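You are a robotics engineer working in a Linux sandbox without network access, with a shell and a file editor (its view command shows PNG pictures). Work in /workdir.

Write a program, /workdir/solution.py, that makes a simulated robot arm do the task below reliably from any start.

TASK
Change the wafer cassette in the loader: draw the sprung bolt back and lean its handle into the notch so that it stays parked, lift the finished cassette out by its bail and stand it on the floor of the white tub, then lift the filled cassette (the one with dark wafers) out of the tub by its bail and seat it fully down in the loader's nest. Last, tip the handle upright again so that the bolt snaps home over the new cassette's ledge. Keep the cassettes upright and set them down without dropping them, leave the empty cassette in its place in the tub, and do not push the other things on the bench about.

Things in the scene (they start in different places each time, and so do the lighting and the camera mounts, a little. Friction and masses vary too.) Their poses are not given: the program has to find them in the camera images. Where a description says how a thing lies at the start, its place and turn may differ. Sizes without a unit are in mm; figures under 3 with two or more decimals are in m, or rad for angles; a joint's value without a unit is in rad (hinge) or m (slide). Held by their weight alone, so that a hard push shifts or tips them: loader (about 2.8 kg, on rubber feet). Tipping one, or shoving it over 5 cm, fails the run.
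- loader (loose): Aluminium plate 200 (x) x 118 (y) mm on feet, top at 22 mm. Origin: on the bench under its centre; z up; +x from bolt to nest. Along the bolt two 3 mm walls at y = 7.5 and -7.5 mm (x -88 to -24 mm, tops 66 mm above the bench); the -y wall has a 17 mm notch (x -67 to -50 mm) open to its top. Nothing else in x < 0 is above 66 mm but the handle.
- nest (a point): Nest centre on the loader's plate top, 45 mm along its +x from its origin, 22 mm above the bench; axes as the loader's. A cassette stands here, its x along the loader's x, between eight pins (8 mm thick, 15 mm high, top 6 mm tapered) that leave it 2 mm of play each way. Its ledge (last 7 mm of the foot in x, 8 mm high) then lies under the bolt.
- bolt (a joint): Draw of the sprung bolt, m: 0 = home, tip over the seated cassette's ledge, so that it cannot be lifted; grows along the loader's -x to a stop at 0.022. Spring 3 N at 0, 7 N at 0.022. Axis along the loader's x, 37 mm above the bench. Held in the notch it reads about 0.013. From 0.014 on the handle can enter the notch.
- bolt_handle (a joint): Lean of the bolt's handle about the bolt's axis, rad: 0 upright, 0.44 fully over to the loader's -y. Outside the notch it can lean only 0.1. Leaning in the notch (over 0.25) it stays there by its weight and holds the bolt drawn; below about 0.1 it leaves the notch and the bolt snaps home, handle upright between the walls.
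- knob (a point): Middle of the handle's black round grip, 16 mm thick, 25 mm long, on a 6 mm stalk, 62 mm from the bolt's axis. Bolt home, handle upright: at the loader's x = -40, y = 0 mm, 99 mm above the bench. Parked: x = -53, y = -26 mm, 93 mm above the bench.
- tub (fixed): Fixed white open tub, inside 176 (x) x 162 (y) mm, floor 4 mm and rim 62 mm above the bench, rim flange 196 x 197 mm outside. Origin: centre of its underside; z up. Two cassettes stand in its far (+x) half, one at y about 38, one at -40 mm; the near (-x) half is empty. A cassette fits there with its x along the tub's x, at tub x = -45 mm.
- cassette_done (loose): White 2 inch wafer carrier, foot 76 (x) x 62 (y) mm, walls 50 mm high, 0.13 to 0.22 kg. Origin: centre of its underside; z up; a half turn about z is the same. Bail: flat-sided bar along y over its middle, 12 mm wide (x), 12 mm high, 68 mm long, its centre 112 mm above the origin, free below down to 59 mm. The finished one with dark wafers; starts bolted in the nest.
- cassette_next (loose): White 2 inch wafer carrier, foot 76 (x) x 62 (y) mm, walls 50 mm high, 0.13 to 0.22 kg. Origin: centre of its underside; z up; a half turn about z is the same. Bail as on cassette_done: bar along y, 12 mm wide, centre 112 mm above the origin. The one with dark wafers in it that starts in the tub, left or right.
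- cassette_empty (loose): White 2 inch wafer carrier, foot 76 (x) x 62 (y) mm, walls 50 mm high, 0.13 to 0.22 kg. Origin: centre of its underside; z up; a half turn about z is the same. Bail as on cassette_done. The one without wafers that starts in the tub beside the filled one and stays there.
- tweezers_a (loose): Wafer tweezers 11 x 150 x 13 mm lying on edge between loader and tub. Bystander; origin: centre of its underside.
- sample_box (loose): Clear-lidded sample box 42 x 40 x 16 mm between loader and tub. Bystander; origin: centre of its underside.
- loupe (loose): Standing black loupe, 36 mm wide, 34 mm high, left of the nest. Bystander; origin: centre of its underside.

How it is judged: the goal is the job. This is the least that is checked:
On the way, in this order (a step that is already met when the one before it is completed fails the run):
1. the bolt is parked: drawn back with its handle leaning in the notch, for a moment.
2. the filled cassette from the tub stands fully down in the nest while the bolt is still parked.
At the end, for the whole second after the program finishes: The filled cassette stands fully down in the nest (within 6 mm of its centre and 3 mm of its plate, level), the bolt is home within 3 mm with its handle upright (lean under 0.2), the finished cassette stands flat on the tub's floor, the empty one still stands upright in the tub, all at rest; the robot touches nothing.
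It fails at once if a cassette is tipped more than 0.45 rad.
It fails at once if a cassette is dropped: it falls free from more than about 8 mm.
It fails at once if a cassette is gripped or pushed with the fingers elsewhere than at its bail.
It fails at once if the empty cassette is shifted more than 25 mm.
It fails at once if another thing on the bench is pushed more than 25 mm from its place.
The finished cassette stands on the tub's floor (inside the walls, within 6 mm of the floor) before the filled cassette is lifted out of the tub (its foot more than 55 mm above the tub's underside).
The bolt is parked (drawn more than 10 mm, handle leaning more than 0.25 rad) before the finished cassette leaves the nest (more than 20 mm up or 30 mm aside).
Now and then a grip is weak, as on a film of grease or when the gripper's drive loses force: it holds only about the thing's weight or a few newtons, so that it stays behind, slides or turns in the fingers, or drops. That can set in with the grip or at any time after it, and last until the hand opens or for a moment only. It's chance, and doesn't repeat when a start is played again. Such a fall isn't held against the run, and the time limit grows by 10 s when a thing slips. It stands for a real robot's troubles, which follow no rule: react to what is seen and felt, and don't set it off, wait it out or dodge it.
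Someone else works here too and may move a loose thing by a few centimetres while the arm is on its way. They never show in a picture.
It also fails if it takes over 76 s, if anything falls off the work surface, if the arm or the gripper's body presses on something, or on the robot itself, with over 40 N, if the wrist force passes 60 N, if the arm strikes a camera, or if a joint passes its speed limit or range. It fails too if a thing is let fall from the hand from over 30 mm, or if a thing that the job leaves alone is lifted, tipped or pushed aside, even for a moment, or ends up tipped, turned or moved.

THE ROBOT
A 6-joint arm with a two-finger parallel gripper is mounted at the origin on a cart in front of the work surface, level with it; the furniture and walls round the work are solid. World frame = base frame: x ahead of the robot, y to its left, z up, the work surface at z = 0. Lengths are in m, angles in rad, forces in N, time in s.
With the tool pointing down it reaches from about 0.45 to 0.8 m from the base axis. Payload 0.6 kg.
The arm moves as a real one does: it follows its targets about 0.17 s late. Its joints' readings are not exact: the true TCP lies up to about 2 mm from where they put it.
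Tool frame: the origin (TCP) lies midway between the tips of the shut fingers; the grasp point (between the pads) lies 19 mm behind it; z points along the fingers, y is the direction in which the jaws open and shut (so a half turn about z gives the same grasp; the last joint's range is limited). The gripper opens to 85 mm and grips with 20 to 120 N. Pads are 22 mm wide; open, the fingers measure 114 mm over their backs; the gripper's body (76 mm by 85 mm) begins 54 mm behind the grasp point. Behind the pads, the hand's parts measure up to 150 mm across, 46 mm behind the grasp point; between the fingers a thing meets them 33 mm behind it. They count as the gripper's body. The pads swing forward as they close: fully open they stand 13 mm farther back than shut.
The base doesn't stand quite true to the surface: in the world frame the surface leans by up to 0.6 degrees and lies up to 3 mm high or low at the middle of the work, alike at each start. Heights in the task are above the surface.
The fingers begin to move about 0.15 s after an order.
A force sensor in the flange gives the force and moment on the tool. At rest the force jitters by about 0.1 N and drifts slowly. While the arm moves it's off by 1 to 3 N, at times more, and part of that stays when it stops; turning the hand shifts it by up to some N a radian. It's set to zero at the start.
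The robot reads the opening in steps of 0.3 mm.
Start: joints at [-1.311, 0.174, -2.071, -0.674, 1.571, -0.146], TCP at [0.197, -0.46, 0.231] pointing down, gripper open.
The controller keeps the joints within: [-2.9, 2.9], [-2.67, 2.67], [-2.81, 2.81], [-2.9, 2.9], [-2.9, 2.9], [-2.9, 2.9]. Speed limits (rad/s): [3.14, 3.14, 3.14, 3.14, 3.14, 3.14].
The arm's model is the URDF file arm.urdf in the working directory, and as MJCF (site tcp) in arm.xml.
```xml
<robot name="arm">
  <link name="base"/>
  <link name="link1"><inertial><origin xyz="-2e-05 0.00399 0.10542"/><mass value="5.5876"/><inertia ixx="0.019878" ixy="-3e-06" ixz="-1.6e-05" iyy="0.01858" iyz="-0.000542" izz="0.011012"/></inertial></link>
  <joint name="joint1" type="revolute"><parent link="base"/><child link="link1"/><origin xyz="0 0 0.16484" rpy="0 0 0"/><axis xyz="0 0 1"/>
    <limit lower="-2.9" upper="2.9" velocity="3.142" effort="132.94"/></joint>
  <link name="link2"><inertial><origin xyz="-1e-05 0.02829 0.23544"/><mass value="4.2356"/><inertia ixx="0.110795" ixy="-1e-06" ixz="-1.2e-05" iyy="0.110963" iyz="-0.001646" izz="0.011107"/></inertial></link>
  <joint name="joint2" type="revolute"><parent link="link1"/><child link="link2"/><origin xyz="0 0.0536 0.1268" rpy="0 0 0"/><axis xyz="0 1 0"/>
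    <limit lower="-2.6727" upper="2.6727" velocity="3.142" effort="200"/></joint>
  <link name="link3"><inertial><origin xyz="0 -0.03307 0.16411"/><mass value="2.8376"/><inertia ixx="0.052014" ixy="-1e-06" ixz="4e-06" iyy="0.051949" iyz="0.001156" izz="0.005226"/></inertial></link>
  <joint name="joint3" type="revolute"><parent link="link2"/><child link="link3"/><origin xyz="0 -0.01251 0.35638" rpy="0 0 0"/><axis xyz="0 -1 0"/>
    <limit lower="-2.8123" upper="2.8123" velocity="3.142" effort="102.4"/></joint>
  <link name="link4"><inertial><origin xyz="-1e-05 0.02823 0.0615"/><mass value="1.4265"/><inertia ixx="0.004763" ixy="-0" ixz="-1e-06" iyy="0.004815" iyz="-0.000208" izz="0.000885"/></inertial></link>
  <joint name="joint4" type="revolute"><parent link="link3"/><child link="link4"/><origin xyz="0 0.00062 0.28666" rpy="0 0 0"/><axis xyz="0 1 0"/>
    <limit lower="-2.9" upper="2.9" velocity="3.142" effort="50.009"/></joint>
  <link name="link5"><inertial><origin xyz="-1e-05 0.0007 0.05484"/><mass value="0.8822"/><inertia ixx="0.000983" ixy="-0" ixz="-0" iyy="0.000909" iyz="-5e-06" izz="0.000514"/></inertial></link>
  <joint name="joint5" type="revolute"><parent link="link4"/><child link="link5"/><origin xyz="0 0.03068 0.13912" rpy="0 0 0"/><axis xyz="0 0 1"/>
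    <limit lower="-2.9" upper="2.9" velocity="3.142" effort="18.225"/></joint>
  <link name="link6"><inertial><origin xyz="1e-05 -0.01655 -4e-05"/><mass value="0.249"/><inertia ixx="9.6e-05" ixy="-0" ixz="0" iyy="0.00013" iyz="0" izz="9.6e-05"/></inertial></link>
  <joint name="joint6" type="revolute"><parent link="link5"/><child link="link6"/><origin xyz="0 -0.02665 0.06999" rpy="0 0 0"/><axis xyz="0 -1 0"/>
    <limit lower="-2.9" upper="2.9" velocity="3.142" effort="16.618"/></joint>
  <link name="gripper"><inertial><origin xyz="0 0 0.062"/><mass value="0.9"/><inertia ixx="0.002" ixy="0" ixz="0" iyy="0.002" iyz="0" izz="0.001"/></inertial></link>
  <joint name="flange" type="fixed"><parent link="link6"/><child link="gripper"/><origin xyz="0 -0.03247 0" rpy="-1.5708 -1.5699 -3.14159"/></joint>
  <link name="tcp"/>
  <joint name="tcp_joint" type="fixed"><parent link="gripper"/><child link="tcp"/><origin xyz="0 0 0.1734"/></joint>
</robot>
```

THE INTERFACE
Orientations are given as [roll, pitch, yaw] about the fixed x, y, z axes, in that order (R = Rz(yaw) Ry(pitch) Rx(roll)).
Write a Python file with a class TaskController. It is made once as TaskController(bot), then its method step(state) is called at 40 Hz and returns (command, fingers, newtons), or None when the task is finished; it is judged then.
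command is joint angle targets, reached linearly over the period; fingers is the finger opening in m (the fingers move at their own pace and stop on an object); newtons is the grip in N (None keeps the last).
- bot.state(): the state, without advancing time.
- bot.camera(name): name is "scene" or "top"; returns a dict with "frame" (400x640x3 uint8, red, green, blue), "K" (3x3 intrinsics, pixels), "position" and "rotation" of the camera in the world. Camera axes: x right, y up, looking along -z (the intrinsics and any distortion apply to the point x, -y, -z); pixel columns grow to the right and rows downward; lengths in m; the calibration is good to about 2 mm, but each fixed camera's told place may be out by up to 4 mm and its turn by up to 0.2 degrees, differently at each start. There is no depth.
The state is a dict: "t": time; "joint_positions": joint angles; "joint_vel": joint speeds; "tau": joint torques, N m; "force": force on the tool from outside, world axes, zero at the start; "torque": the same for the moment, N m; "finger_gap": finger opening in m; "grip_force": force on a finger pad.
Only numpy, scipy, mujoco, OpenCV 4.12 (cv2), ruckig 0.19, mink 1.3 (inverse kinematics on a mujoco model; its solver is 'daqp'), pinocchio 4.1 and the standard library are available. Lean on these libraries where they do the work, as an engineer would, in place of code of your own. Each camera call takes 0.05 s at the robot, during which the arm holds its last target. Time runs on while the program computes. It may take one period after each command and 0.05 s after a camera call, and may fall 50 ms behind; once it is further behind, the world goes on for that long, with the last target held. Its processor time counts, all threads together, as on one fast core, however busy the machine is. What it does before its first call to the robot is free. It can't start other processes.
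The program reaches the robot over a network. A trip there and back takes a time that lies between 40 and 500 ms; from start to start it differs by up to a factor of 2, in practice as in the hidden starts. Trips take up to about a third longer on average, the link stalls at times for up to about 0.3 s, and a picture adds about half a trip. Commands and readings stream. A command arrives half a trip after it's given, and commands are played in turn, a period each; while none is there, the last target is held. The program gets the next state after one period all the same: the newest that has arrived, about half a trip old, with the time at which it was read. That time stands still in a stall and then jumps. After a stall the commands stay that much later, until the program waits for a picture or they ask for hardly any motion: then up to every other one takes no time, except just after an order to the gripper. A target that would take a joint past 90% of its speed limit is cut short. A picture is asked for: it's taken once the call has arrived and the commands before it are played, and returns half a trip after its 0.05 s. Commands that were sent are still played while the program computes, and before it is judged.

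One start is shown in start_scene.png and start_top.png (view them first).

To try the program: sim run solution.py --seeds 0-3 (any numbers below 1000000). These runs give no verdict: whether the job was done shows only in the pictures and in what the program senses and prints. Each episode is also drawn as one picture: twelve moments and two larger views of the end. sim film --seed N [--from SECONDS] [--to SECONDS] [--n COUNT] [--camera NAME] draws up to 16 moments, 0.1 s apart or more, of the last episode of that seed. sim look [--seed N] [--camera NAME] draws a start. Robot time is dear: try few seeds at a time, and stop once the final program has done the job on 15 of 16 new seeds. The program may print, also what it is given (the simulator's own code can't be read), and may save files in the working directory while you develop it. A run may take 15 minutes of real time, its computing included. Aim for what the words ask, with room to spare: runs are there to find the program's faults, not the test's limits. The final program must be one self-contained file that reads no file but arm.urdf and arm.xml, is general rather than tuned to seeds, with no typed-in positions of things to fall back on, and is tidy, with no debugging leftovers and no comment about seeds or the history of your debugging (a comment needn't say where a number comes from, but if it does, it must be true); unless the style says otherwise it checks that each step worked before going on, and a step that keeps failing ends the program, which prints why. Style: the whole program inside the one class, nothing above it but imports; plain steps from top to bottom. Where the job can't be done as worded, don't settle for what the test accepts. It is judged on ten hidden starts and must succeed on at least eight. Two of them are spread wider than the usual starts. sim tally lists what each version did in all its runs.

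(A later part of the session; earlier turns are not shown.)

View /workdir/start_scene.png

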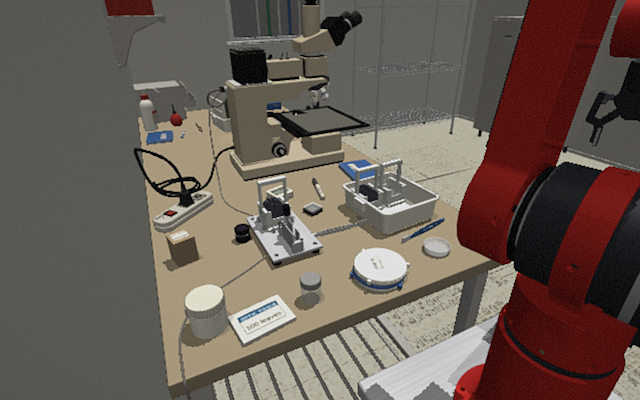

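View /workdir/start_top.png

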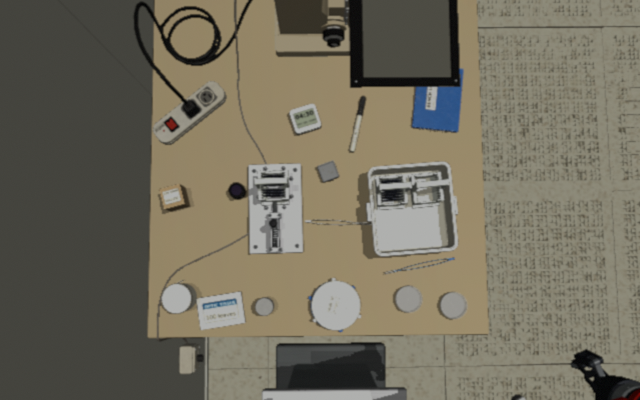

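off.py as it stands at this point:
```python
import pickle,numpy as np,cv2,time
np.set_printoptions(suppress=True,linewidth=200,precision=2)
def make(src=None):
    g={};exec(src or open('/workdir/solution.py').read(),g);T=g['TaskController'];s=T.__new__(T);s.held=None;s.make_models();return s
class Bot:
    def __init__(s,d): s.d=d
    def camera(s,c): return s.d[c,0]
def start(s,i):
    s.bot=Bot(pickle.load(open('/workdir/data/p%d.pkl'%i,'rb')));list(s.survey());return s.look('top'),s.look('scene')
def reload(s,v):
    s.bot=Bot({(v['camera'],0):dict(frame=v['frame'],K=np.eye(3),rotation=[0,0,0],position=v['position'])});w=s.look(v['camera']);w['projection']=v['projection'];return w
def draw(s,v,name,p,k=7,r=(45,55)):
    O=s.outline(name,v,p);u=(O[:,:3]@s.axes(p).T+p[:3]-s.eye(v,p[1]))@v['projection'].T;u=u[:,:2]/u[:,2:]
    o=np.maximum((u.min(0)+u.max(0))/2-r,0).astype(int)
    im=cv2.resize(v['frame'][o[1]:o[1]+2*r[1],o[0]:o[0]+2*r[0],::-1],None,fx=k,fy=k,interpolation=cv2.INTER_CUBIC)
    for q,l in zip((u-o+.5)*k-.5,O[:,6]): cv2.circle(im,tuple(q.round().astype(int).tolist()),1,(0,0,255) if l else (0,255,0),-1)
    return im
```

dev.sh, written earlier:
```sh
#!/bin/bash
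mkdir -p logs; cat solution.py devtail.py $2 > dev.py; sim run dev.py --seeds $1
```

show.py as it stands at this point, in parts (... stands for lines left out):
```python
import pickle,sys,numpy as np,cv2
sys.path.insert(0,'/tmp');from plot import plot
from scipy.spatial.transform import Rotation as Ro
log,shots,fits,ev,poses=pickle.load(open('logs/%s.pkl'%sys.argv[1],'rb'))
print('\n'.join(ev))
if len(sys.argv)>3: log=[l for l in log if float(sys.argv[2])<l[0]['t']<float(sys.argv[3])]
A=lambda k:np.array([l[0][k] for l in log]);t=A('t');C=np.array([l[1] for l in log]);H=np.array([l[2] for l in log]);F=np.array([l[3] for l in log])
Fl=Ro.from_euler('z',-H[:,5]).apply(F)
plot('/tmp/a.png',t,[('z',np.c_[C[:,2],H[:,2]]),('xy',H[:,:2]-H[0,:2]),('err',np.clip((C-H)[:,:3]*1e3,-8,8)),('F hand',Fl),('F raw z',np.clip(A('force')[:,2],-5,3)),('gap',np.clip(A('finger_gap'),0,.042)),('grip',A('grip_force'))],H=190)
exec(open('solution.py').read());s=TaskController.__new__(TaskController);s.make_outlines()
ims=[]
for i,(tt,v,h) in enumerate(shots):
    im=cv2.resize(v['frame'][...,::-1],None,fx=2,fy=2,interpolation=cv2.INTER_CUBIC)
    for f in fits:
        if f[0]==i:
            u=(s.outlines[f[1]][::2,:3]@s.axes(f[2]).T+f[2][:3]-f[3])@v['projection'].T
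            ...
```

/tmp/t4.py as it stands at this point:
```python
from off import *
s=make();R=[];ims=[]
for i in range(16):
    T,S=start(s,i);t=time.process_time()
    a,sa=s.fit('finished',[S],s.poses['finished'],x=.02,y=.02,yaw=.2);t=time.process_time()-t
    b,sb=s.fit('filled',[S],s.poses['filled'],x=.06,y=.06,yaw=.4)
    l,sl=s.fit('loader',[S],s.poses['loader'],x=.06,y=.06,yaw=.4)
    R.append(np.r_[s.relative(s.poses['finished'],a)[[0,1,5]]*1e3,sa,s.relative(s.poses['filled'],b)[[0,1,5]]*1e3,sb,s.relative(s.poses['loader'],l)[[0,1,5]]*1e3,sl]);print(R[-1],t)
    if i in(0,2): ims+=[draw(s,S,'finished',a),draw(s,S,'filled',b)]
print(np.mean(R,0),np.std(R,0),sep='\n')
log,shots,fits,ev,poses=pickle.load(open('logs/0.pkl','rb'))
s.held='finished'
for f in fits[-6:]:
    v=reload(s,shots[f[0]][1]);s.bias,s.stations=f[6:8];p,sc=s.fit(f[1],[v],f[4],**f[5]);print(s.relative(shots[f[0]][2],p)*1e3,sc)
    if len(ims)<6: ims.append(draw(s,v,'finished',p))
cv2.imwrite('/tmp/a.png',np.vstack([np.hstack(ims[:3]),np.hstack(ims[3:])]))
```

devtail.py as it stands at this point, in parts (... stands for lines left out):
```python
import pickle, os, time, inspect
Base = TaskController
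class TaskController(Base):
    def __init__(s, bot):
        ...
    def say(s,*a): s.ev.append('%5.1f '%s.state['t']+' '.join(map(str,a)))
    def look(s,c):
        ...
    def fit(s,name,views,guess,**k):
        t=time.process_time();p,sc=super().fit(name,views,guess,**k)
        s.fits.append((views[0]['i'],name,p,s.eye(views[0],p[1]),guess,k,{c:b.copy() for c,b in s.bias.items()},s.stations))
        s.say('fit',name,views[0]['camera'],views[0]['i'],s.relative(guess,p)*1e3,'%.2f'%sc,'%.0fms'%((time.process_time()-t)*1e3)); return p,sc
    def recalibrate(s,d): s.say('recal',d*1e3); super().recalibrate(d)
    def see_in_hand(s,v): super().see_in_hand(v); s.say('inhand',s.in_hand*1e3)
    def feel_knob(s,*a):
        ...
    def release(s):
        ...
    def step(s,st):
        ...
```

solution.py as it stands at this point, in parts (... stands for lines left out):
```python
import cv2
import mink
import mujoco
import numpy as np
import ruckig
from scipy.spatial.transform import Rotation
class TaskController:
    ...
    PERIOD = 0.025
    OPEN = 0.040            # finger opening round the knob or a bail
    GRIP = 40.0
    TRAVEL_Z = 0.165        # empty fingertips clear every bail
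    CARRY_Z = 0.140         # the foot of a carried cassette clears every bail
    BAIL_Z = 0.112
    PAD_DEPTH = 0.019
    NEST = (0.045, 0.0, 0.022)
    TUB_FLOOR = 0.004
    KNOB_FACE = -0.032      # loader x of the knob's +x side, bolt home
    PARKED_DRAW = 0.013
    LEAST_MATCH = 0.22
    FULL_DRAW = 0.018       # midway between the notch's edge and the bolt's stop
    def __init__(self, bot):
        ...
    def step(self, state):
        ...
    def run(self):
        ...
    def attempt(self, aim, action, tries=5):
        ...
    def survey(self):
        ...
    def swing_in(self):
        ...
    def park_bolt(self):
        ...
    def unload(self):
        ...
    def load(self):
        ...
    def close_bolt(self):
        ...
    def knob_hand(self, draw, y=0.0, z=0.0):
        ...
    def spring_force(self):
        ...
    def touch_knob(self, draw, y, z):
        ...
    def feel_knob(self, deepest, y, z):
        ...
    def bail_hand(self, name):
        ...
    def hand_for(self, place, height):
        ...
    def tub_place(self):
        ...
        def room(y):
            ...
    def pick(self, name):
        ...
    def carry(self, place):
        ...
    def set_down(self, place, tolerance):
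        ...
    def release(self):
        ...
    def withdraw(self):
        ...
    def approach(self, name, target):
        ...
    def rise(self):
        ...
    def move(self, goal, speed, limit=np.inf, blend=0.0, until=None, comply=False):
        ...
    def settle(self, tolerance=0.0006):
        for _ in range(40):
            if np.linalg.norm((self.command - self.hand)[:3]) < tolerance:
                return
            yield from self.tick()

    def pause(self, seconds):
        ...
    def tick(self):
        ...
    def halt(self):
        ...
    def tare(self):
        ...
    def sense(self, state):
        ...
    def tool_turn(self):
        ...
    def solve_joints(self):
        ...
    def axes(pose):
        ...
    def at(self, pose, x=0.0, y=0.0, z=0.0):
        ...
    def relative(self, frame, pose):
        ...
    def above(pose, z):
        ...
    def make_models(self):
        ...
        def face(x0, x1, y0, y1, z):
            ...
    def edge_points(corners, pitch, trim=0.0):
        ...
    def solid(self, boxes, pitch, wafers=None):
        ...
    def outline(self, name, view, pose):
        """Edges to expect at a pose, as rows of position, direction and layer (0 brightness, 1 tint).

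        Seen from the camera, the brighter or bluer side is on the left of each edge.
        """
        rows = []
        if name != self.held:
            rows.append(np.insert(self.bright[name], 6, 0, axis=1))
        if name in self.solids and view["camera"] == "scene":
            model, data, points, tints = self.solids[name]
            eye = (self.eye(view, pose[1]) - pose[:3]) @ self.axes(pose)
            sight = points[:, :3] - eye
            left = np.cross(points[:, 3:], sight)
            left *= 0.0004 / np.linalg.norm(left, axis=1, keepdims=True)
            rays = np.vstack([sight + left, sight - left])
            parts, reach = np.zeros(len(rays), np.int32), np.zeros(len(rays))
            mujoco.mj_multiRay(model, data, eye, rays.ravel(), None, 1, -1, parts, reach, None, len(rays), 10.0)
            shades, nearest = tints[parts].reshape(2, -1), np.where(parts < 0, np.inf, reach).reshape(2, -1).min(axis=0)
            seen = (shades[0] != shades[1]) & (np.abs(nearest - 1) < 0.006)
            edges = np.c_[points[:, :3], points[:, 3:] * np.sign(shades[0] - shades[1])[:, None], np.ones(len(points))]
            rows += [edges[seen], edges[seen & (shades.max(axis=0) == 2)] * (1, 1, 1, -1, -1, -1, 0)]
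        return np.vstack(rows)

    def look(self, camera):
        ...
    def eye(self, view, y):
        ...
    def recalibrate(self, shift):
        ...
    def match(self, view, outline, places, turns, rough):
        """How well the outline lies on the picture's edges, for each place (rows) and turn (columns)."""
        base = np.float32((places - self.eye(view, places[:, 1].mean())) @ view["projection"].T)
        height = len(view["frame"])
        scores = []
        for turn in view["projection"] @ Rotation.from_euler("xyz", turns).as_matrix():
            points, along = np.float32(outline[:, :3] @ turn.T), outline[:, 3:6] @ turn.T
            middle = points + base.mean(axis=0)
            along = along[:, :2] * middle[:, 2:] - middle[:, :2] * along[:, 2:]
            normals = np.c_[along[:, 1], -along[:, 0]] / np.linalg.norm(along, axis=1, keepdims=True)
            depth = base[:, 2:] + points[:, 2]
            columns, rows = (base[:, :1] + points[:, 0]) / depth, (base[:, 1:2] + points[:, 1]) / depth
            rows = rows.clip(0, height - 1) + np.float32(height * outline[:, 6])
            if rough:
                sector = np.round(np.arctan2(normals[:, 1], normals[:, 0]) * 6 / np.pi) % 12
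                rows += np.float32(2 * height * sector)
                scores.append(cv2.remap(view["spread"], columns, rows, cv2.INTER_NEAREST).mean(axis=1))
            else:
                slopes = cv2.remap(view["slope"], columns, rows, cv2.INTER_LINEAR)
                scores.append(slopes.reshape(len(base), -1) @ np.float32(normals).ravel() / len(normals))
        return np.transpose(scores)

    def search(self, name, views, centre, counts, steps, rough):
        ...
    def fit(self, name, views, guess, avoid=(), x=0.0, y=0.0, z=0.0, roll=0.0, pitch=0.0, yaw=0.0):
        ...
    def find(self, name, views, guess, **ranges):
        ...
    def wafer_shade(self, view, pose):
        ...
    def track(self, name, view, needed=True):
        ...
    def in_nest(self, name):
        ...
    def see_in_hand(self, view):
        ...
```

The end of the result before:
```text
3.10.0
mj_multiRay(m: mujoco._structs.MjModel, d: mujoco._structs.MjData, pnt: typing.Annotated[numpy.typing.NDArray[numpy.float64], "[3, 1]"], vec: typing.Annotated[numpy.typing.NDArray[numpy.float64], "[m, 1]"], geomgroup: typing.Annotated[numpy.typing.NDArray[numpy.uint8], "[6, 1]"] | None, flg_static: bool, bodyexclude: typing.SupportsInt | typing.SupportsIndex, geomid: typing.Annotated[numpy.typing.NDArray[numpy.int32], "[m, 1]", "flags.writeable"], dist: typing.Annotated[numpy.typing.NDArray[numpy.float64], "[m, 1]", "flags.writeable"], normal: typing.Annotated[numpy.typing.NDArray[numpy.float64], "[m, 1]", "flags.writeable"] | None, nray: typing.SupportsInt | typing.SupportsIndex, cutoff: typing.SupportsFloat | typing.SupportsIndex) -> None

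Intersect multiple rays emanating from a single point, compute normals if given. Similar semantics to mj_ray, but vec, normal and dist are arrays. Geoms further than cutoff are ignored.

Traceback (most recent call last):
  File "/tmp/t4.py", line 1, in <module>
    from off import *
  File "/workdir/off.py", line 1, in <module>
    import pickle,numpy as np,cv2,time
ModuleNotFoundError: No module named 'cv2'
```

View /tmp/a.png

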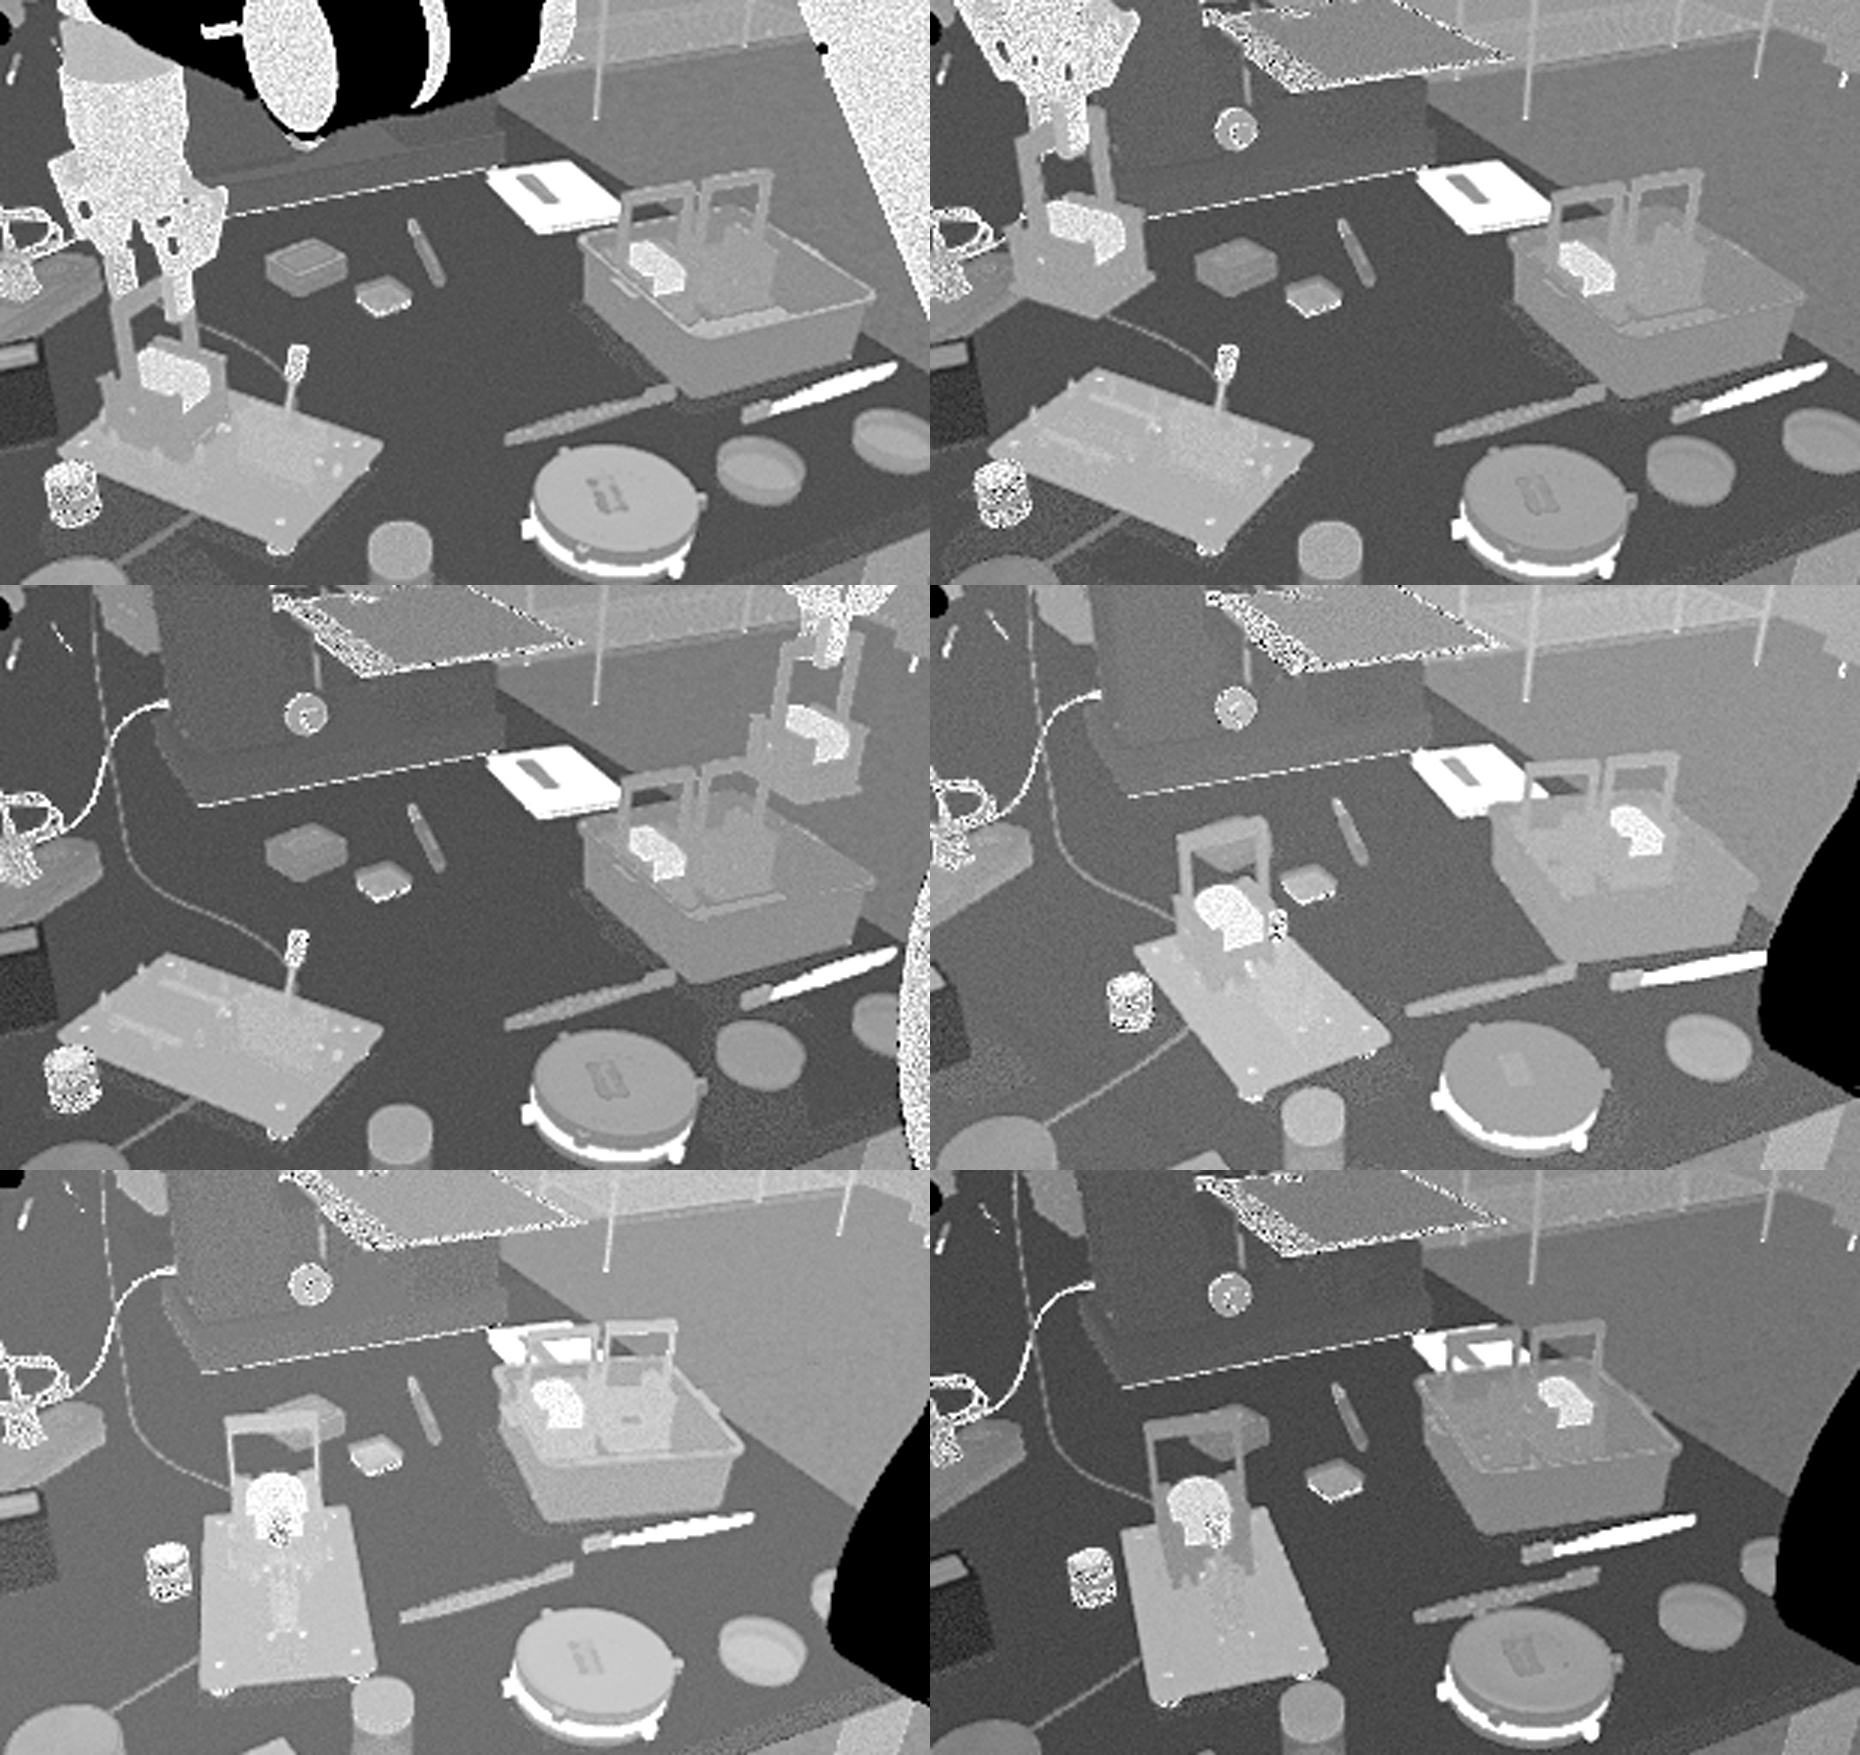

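```bash
cd /workdir; cp /tmp/t4.py .; python t4.py
```

View /tmp/a.png

```text
[ -0.62   0.37 -45.     0.4    1.25  -2.5    7.5    0.37   0.     0.    10.7    0.57] 0.019732875000000094
[ 0.63  0.62 15.    0.41  1.56 -0.63  7.5   0.33  0.    0.   -3.57  0.56] 0.018470263999999847
[-1.56  1.87  7.5   0.47  0.62 -1.88 15.    0.36  0.    0.   -3.57  0.48] 0.019008754000000128
[-2.21  0.63 30.    0.42  0.94 -2.18 15.    0.42  0.31 -0.   -7.13  0.54] 0.0185589949999998
[  0.62   0.93 -15.     0.43   1.25  -2.5    0.     0.38   0.     0.    -7.13   0.45] 0.019084404
[ -0.31   1.26 -22.5    0.47   2.18  -4.07  15.     0.3    0.31  -0.    -3.57   0.6 ] 0.019663695000000203
[ -0.64   0.87 -45.     0.33   1.12  -2.55 -52.5    0.22   0.     0.     7.13   0.61] 0.01958235499999983
[ 0.87  0.85 45.    0.39  2.19 12.5  45.    0.28  0.    0.   -7.13  0.6 ] 0.019659716000000493
[ -1.34   1.05 -37.5    0.32   3.75  -1.25  -7.5    0.37   0.     0.     0.     0.59] 0.019343334999999406
[-1.89  0.61 30.    0.31  0.94 -0.63  7.5   0.37 -0.62 -0.    3.57  0.61] 0.018857835000000378
[ -1.25   0.31   0.     0.48  -1.88  -2.11 -82.5    0.24   0.     0.     3.57   0.53] 0.019933886000000456
[-3.11  0.28 37.5   0.4   0.33 -1.87 22.5   0.35  0.    0.    0.    0.59] 0.020335714999999865
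[ -2.19   0.69 -15.     0.37   0.94  -1.25   7.5    0.2   -0.31  -0.     7.13   0.58] 0.019825514999999072
[-1.89  0.64 -7.5   0.45  1.6  -0.03 30.    0.35  0.    0.    3.57  0.56] 0.01975079500000021
[ 1.25  0.31  7.5   0.46  3.12  0.   -7.5   0.31  0.    0.    3.57  0.6 ] 0.019453415000000973
[  0.94  -0.   -15.     0.41   1.57  -0.62   7.5    0.38   0.62  -0.31  -3.57   0.55] 0.021379735999998317
[-0.79  0.71 -1.87  0.41  1.34 -0.72  1.88  0.33  0.02 -0.02  0.22  0.56]
[ 1.3   0.43 27.62  0.05  1.2   3.57 29.59  0.06  0.26  0.08  5.42  0.04]
[ -0.    -0.94 -95.75   0.     0.     0.  ] 0.54015344
[ -0.    -2.81 -99.25   0.     0.     0.  ] 0.4875604
[  0.    -2.81 -99.5    0.     0.     0.  ] 0.47922924
[  0.    -2.81 -99.25   0.     0.     0.  ] 0.48542845
[ -0.    -2.81 -99.25   0.     0.     0.  ] 0.47985452
[ -0.    -2.81 -99.25   0.     0.     0.  ] 0.48525012
```

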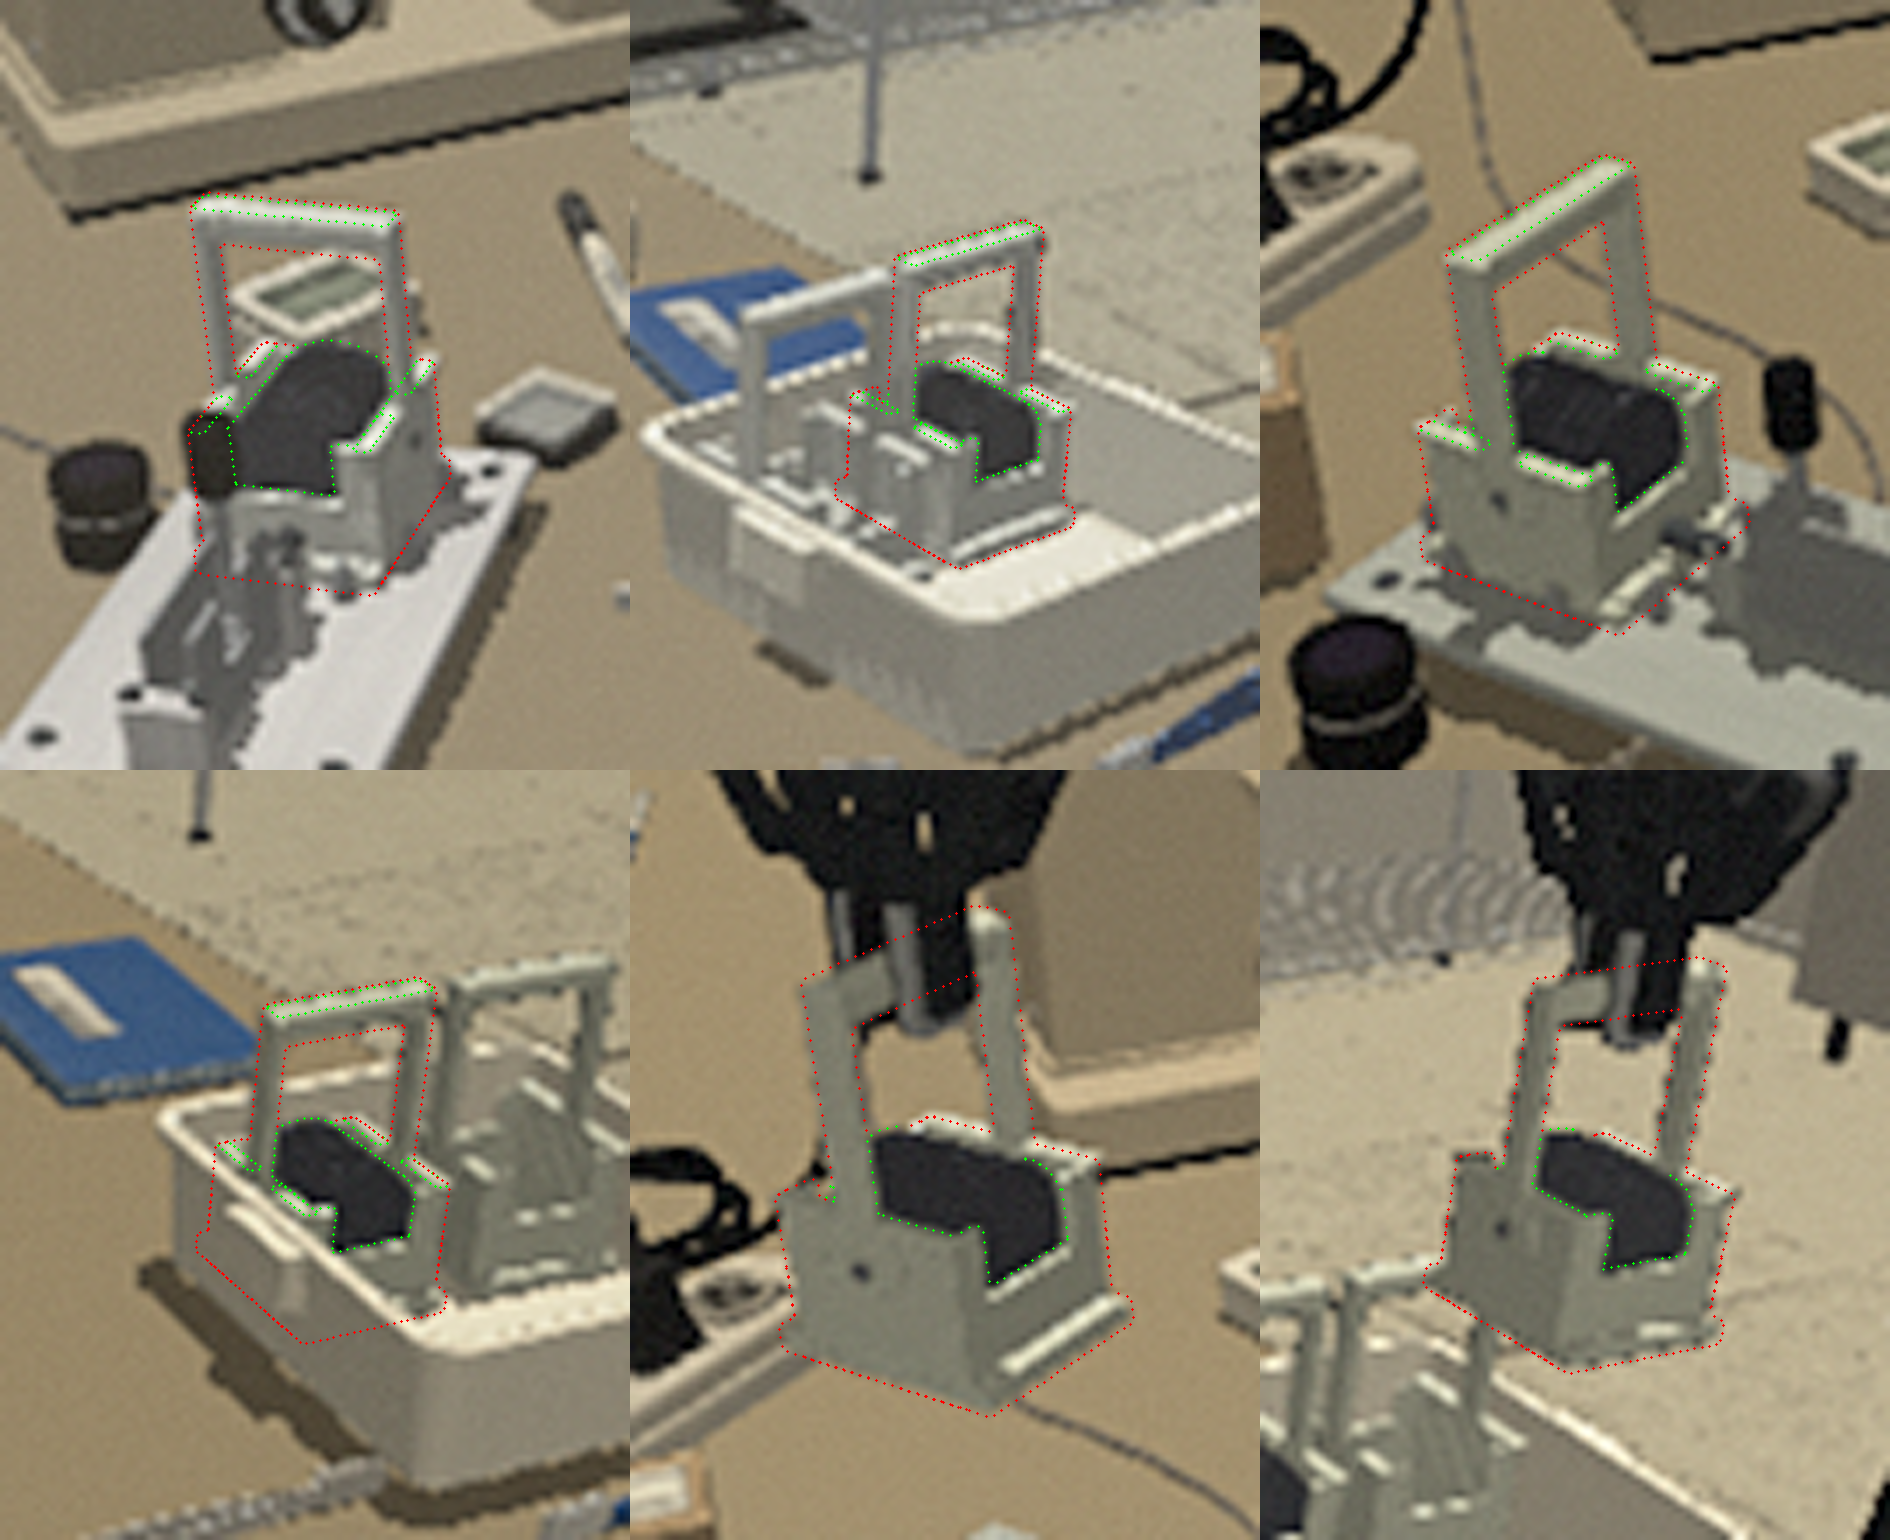

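```bash
cd /workdir; python - <<'E'
s=open('solution.py').read()
s=s.replace('''            rows += [edges[seen], edges[seen & (shades.max(axis=0) == 2)] * (1, 1, 1, -1, -1, -1, 0)]
''','''            wafers = seen & (shades.max(axis=0) == 2)
            # A standing cassette's body does not show against the tub or the plate; its wafers do.
            rows += [edges[seen if name in ("loader", self.held) else wafers], edges[wafers] * (1, 1, 1, -1, -1, -1, 0)]
''')
s=s.replace("scores.append(slopes.reshape(len(base), -1) @ np.float32(normals).ravel() / len(normals))","scores.append(np.maximum(slopes[..., 0] * normals[:, 0] + slopes[..., 1] * normals[:, 1], 0).mean(axis=1))")
s=s.replace('''        for _ in range(40):
            if np.linalg.norm((self.command - self.hand)[:3]) < tolerance:
                return
''','''        """Wait until the hand has arrived or, if something holds it back a little, has come to rest."""
        for count in range(40):
            lag = np.linalg.norm((self.command - self.hand)[:3])
            if lag < tolerance or (count > 12 and lag < 0.004 and np.abs(self.state["joint_vel"]).max() < 0.012):
                return
''')
open('solution.py','w').write(s)
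s=open('show.py').read()
i=s.index("exec(open('solution")
s=s[:i]+'''from off import *
s=make();ims=[]
for f in fits:
    tt,v,h=shots[f[0]]
    if v['camera']=='top' and tt<1 or f[1] in('tub',) or (f[1]=='loader' and '-l' not in sys.argv): continue
    s.bias,s.stations=f[6:8];s.held=f[8]
    im=cv2.resize(draw(s,v,f[1],f[2],4,(55,55)),(440,440));cv2.putText(im,'%d %.1f %s'%(f[0],tt,f[1]),(5,15),0,.5,(0,255,255));ims.append(im)
while len(ims)%4: ims.append(ims[0]*0)
cv2.imwrite('/tmp/b.png',np.vstack([np.hstack(ims[i:i+4]) for i in range(0,len(ims),4)]))
'''
s=s.replace("if len(sys.argv)>3:","if len(sys.argv)>3 and sys.argv[2]!='-l':")
open('show.py','w').write(s)
s=open('devtail.py').read()
s=s.replace("s.stations))","s.stations,s.held))")
open('devtail.py','w').write(s)
E
python t4.py | tail -8; ./dev.sh 0; python show.py 1
```

View /tmp/a.png

View /tmp/b.png

```text
[-1.36  0.47  1.41  0.55  1.   -1.14  4.22  0.52  0.06 -0.    0.22  0.59]
[ 1.13  0.49 22.06  0.04  1.04  1.17 20.36  0.05  0.12  0.    4.8   0.04]
[ -0.    -0.94 -95.75   0.     0.     0.  ] 0.5632108210701383
[ -0.    -2.81 -99.25   0.     0.     0.  ] 0.5076065126542143
[ -0.    -2.81 -99.25   0.     0.     0.  ] 0.50547191415027
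[  0.    -2.81 -99.25   0.     0.     0.  ] 0.5119275390985738
[ -0.    -2.81 -99.25   0.     0.     0.  ] 0.5049554338338713
[ -0.    -2.81 -99.     0.     0.     0.  ] 0.5079699185844738
seed 0: ran (41.81 s, 0.58 s of it while the program computed)
  peaks (forces smoothed over 0.04 s; joint_speed as a share of its limit): {'wrist_N': 9.5, 'joint_speed': 0.46}
  printed:
    Cassette changed.
    logs/1.pkl
seed 0 drawn, picture: /workdir/pics/film_19_0.png
1 run
  0.0 fit tub top 0 [ -10.5 -196.6    0.0    0.0    0.0  135.2] 0.63 144ms
  0.0 fit loader top 0 [ -26.4  145.7    0.0    0.0    0.0 -677.7] 0.75 200ms
  0.0 fit empty top 0 [  6.9  -0.6   0.0   0.0   0.0 -22.5] 0.43 4ms
  0.0 fit empty top 0 [  6.3   1.0   0.0   0.0   0.0 -30.0] 0.54 4ms
  0.0 fit tub scene 1 [-7.5  0.3  0.0  0.0  0.0  0.0] 0.47 4ms
  0.0 fit loader scene 1 [-7.2 -7.2  0.0  0.0  0.0  0.0] 0.58 4ms
  0.0 recal [-0.5 -1.8  0.0]
  2.9 fit loader scene 2 [ 0.0 -0.3  0.0  0.0  0.0  3.6] 0.58 16ms
  4.3 fit loader scene 3 [-0.3 -0.3  0.0  0.0  0.0  7.1] 0.58 16ms
  5.5 KNOB 4.1
  5.5 recal [-3.2  2.6  0.0]
  9.7 fit loader scene 4 [-0.3 -0.3  0.0  0.0  0.0  0.0] 0.59 16ms
 10.8 fit loader scene 5 [-0.3 -0.3  0.0  0.0  0.0  0.0] 0.59 14ms
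 13.0 fit finished scene 6 [-0.0 -0.3  6.8  0.0  0.0  0.0] 0.56 12ms
 13.0 inhand [ -0.0  -0.3 -94.3   0.0   0.0   0.0]
 15.0 fit finished scene 7 [ 0.0 -1.3  5.5  0.0  0.0  0.0] 0.47 12ms
 15.0 inhand [  0.0  -1.3 -95.5   0.0   0.0   0.0]
 15.0 fit filled scene 7 [ 0.4 -1.2  0.0  0.0  0.0 15.0] 0.45 20ms
 15.0 fit empty scene 7 [-0.6 -2.2  0.0  0.0  0.0  7.5] 0.49 8ms
 18.7 RELEASE finished [-40.1 -31.4   5.2  -3.8  -4.7   0.2] [-2.1  1.8  9.1] z 100.7
 20.5 fit filled scene 8 [ 2.5  0.0  0.0  0.0  0.0 75.0] 0.39 20ms
 21.8 fit filled scene 9 [ 2.5  0.3  0.0  0.0  0.0 82.5] 0.37 20ms
 24.3 fit filled scene 10 [-0.0 -1.6 10.0  0.0  0.0  0.0] 0.43 16ms
 24.3 inhand [ -0.0  -1.6 -91.0   0.0   0.0   0.0]
 26.6 fit filled scene 11 [-0.0  0.3 10.5  0.0  0.0  0.0] 0.55 12ms
 26.6 inhand [ -0.0   0.3 -90.5   0.0   0.0   0.0]
 26.6 fit loader scene 11 [ 0.0 -0.3  0.0  0.0  0.0 -3.6] 0.66 12ms
 28.0 fit filled scene 12 [-0.0  0.3 11.0  0.0  0.0  0.0] 0.53 12ms
 28.0 inhand [ -0.0   0.3 -90.0   0.0   0.0   0.0]
 28.0 fit loader scene 12 [-0.3  0.0  0.0  0.0  0.0  3.6] 0.59 16ms
 31.4 RELEASE filled [47.4  2.3 21.3  5.9 -6.4  0.0] [-2.7 -0.1 11.7] z 111.2
 33.3 fit loader scene 13 [-0.3 -0.6  0.0  0.0  0.0  3.6] 0.58 13ms
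 34.8 fit loader scene 14 [-0.6 -0.6  0.0  0.0  0.0  3.6] 0.56 16ms
 35.7 KNOB 12.8
 35.7 recal [ 0.2 -0.2 -0.0]
 38.9 KNOB 1.6
```

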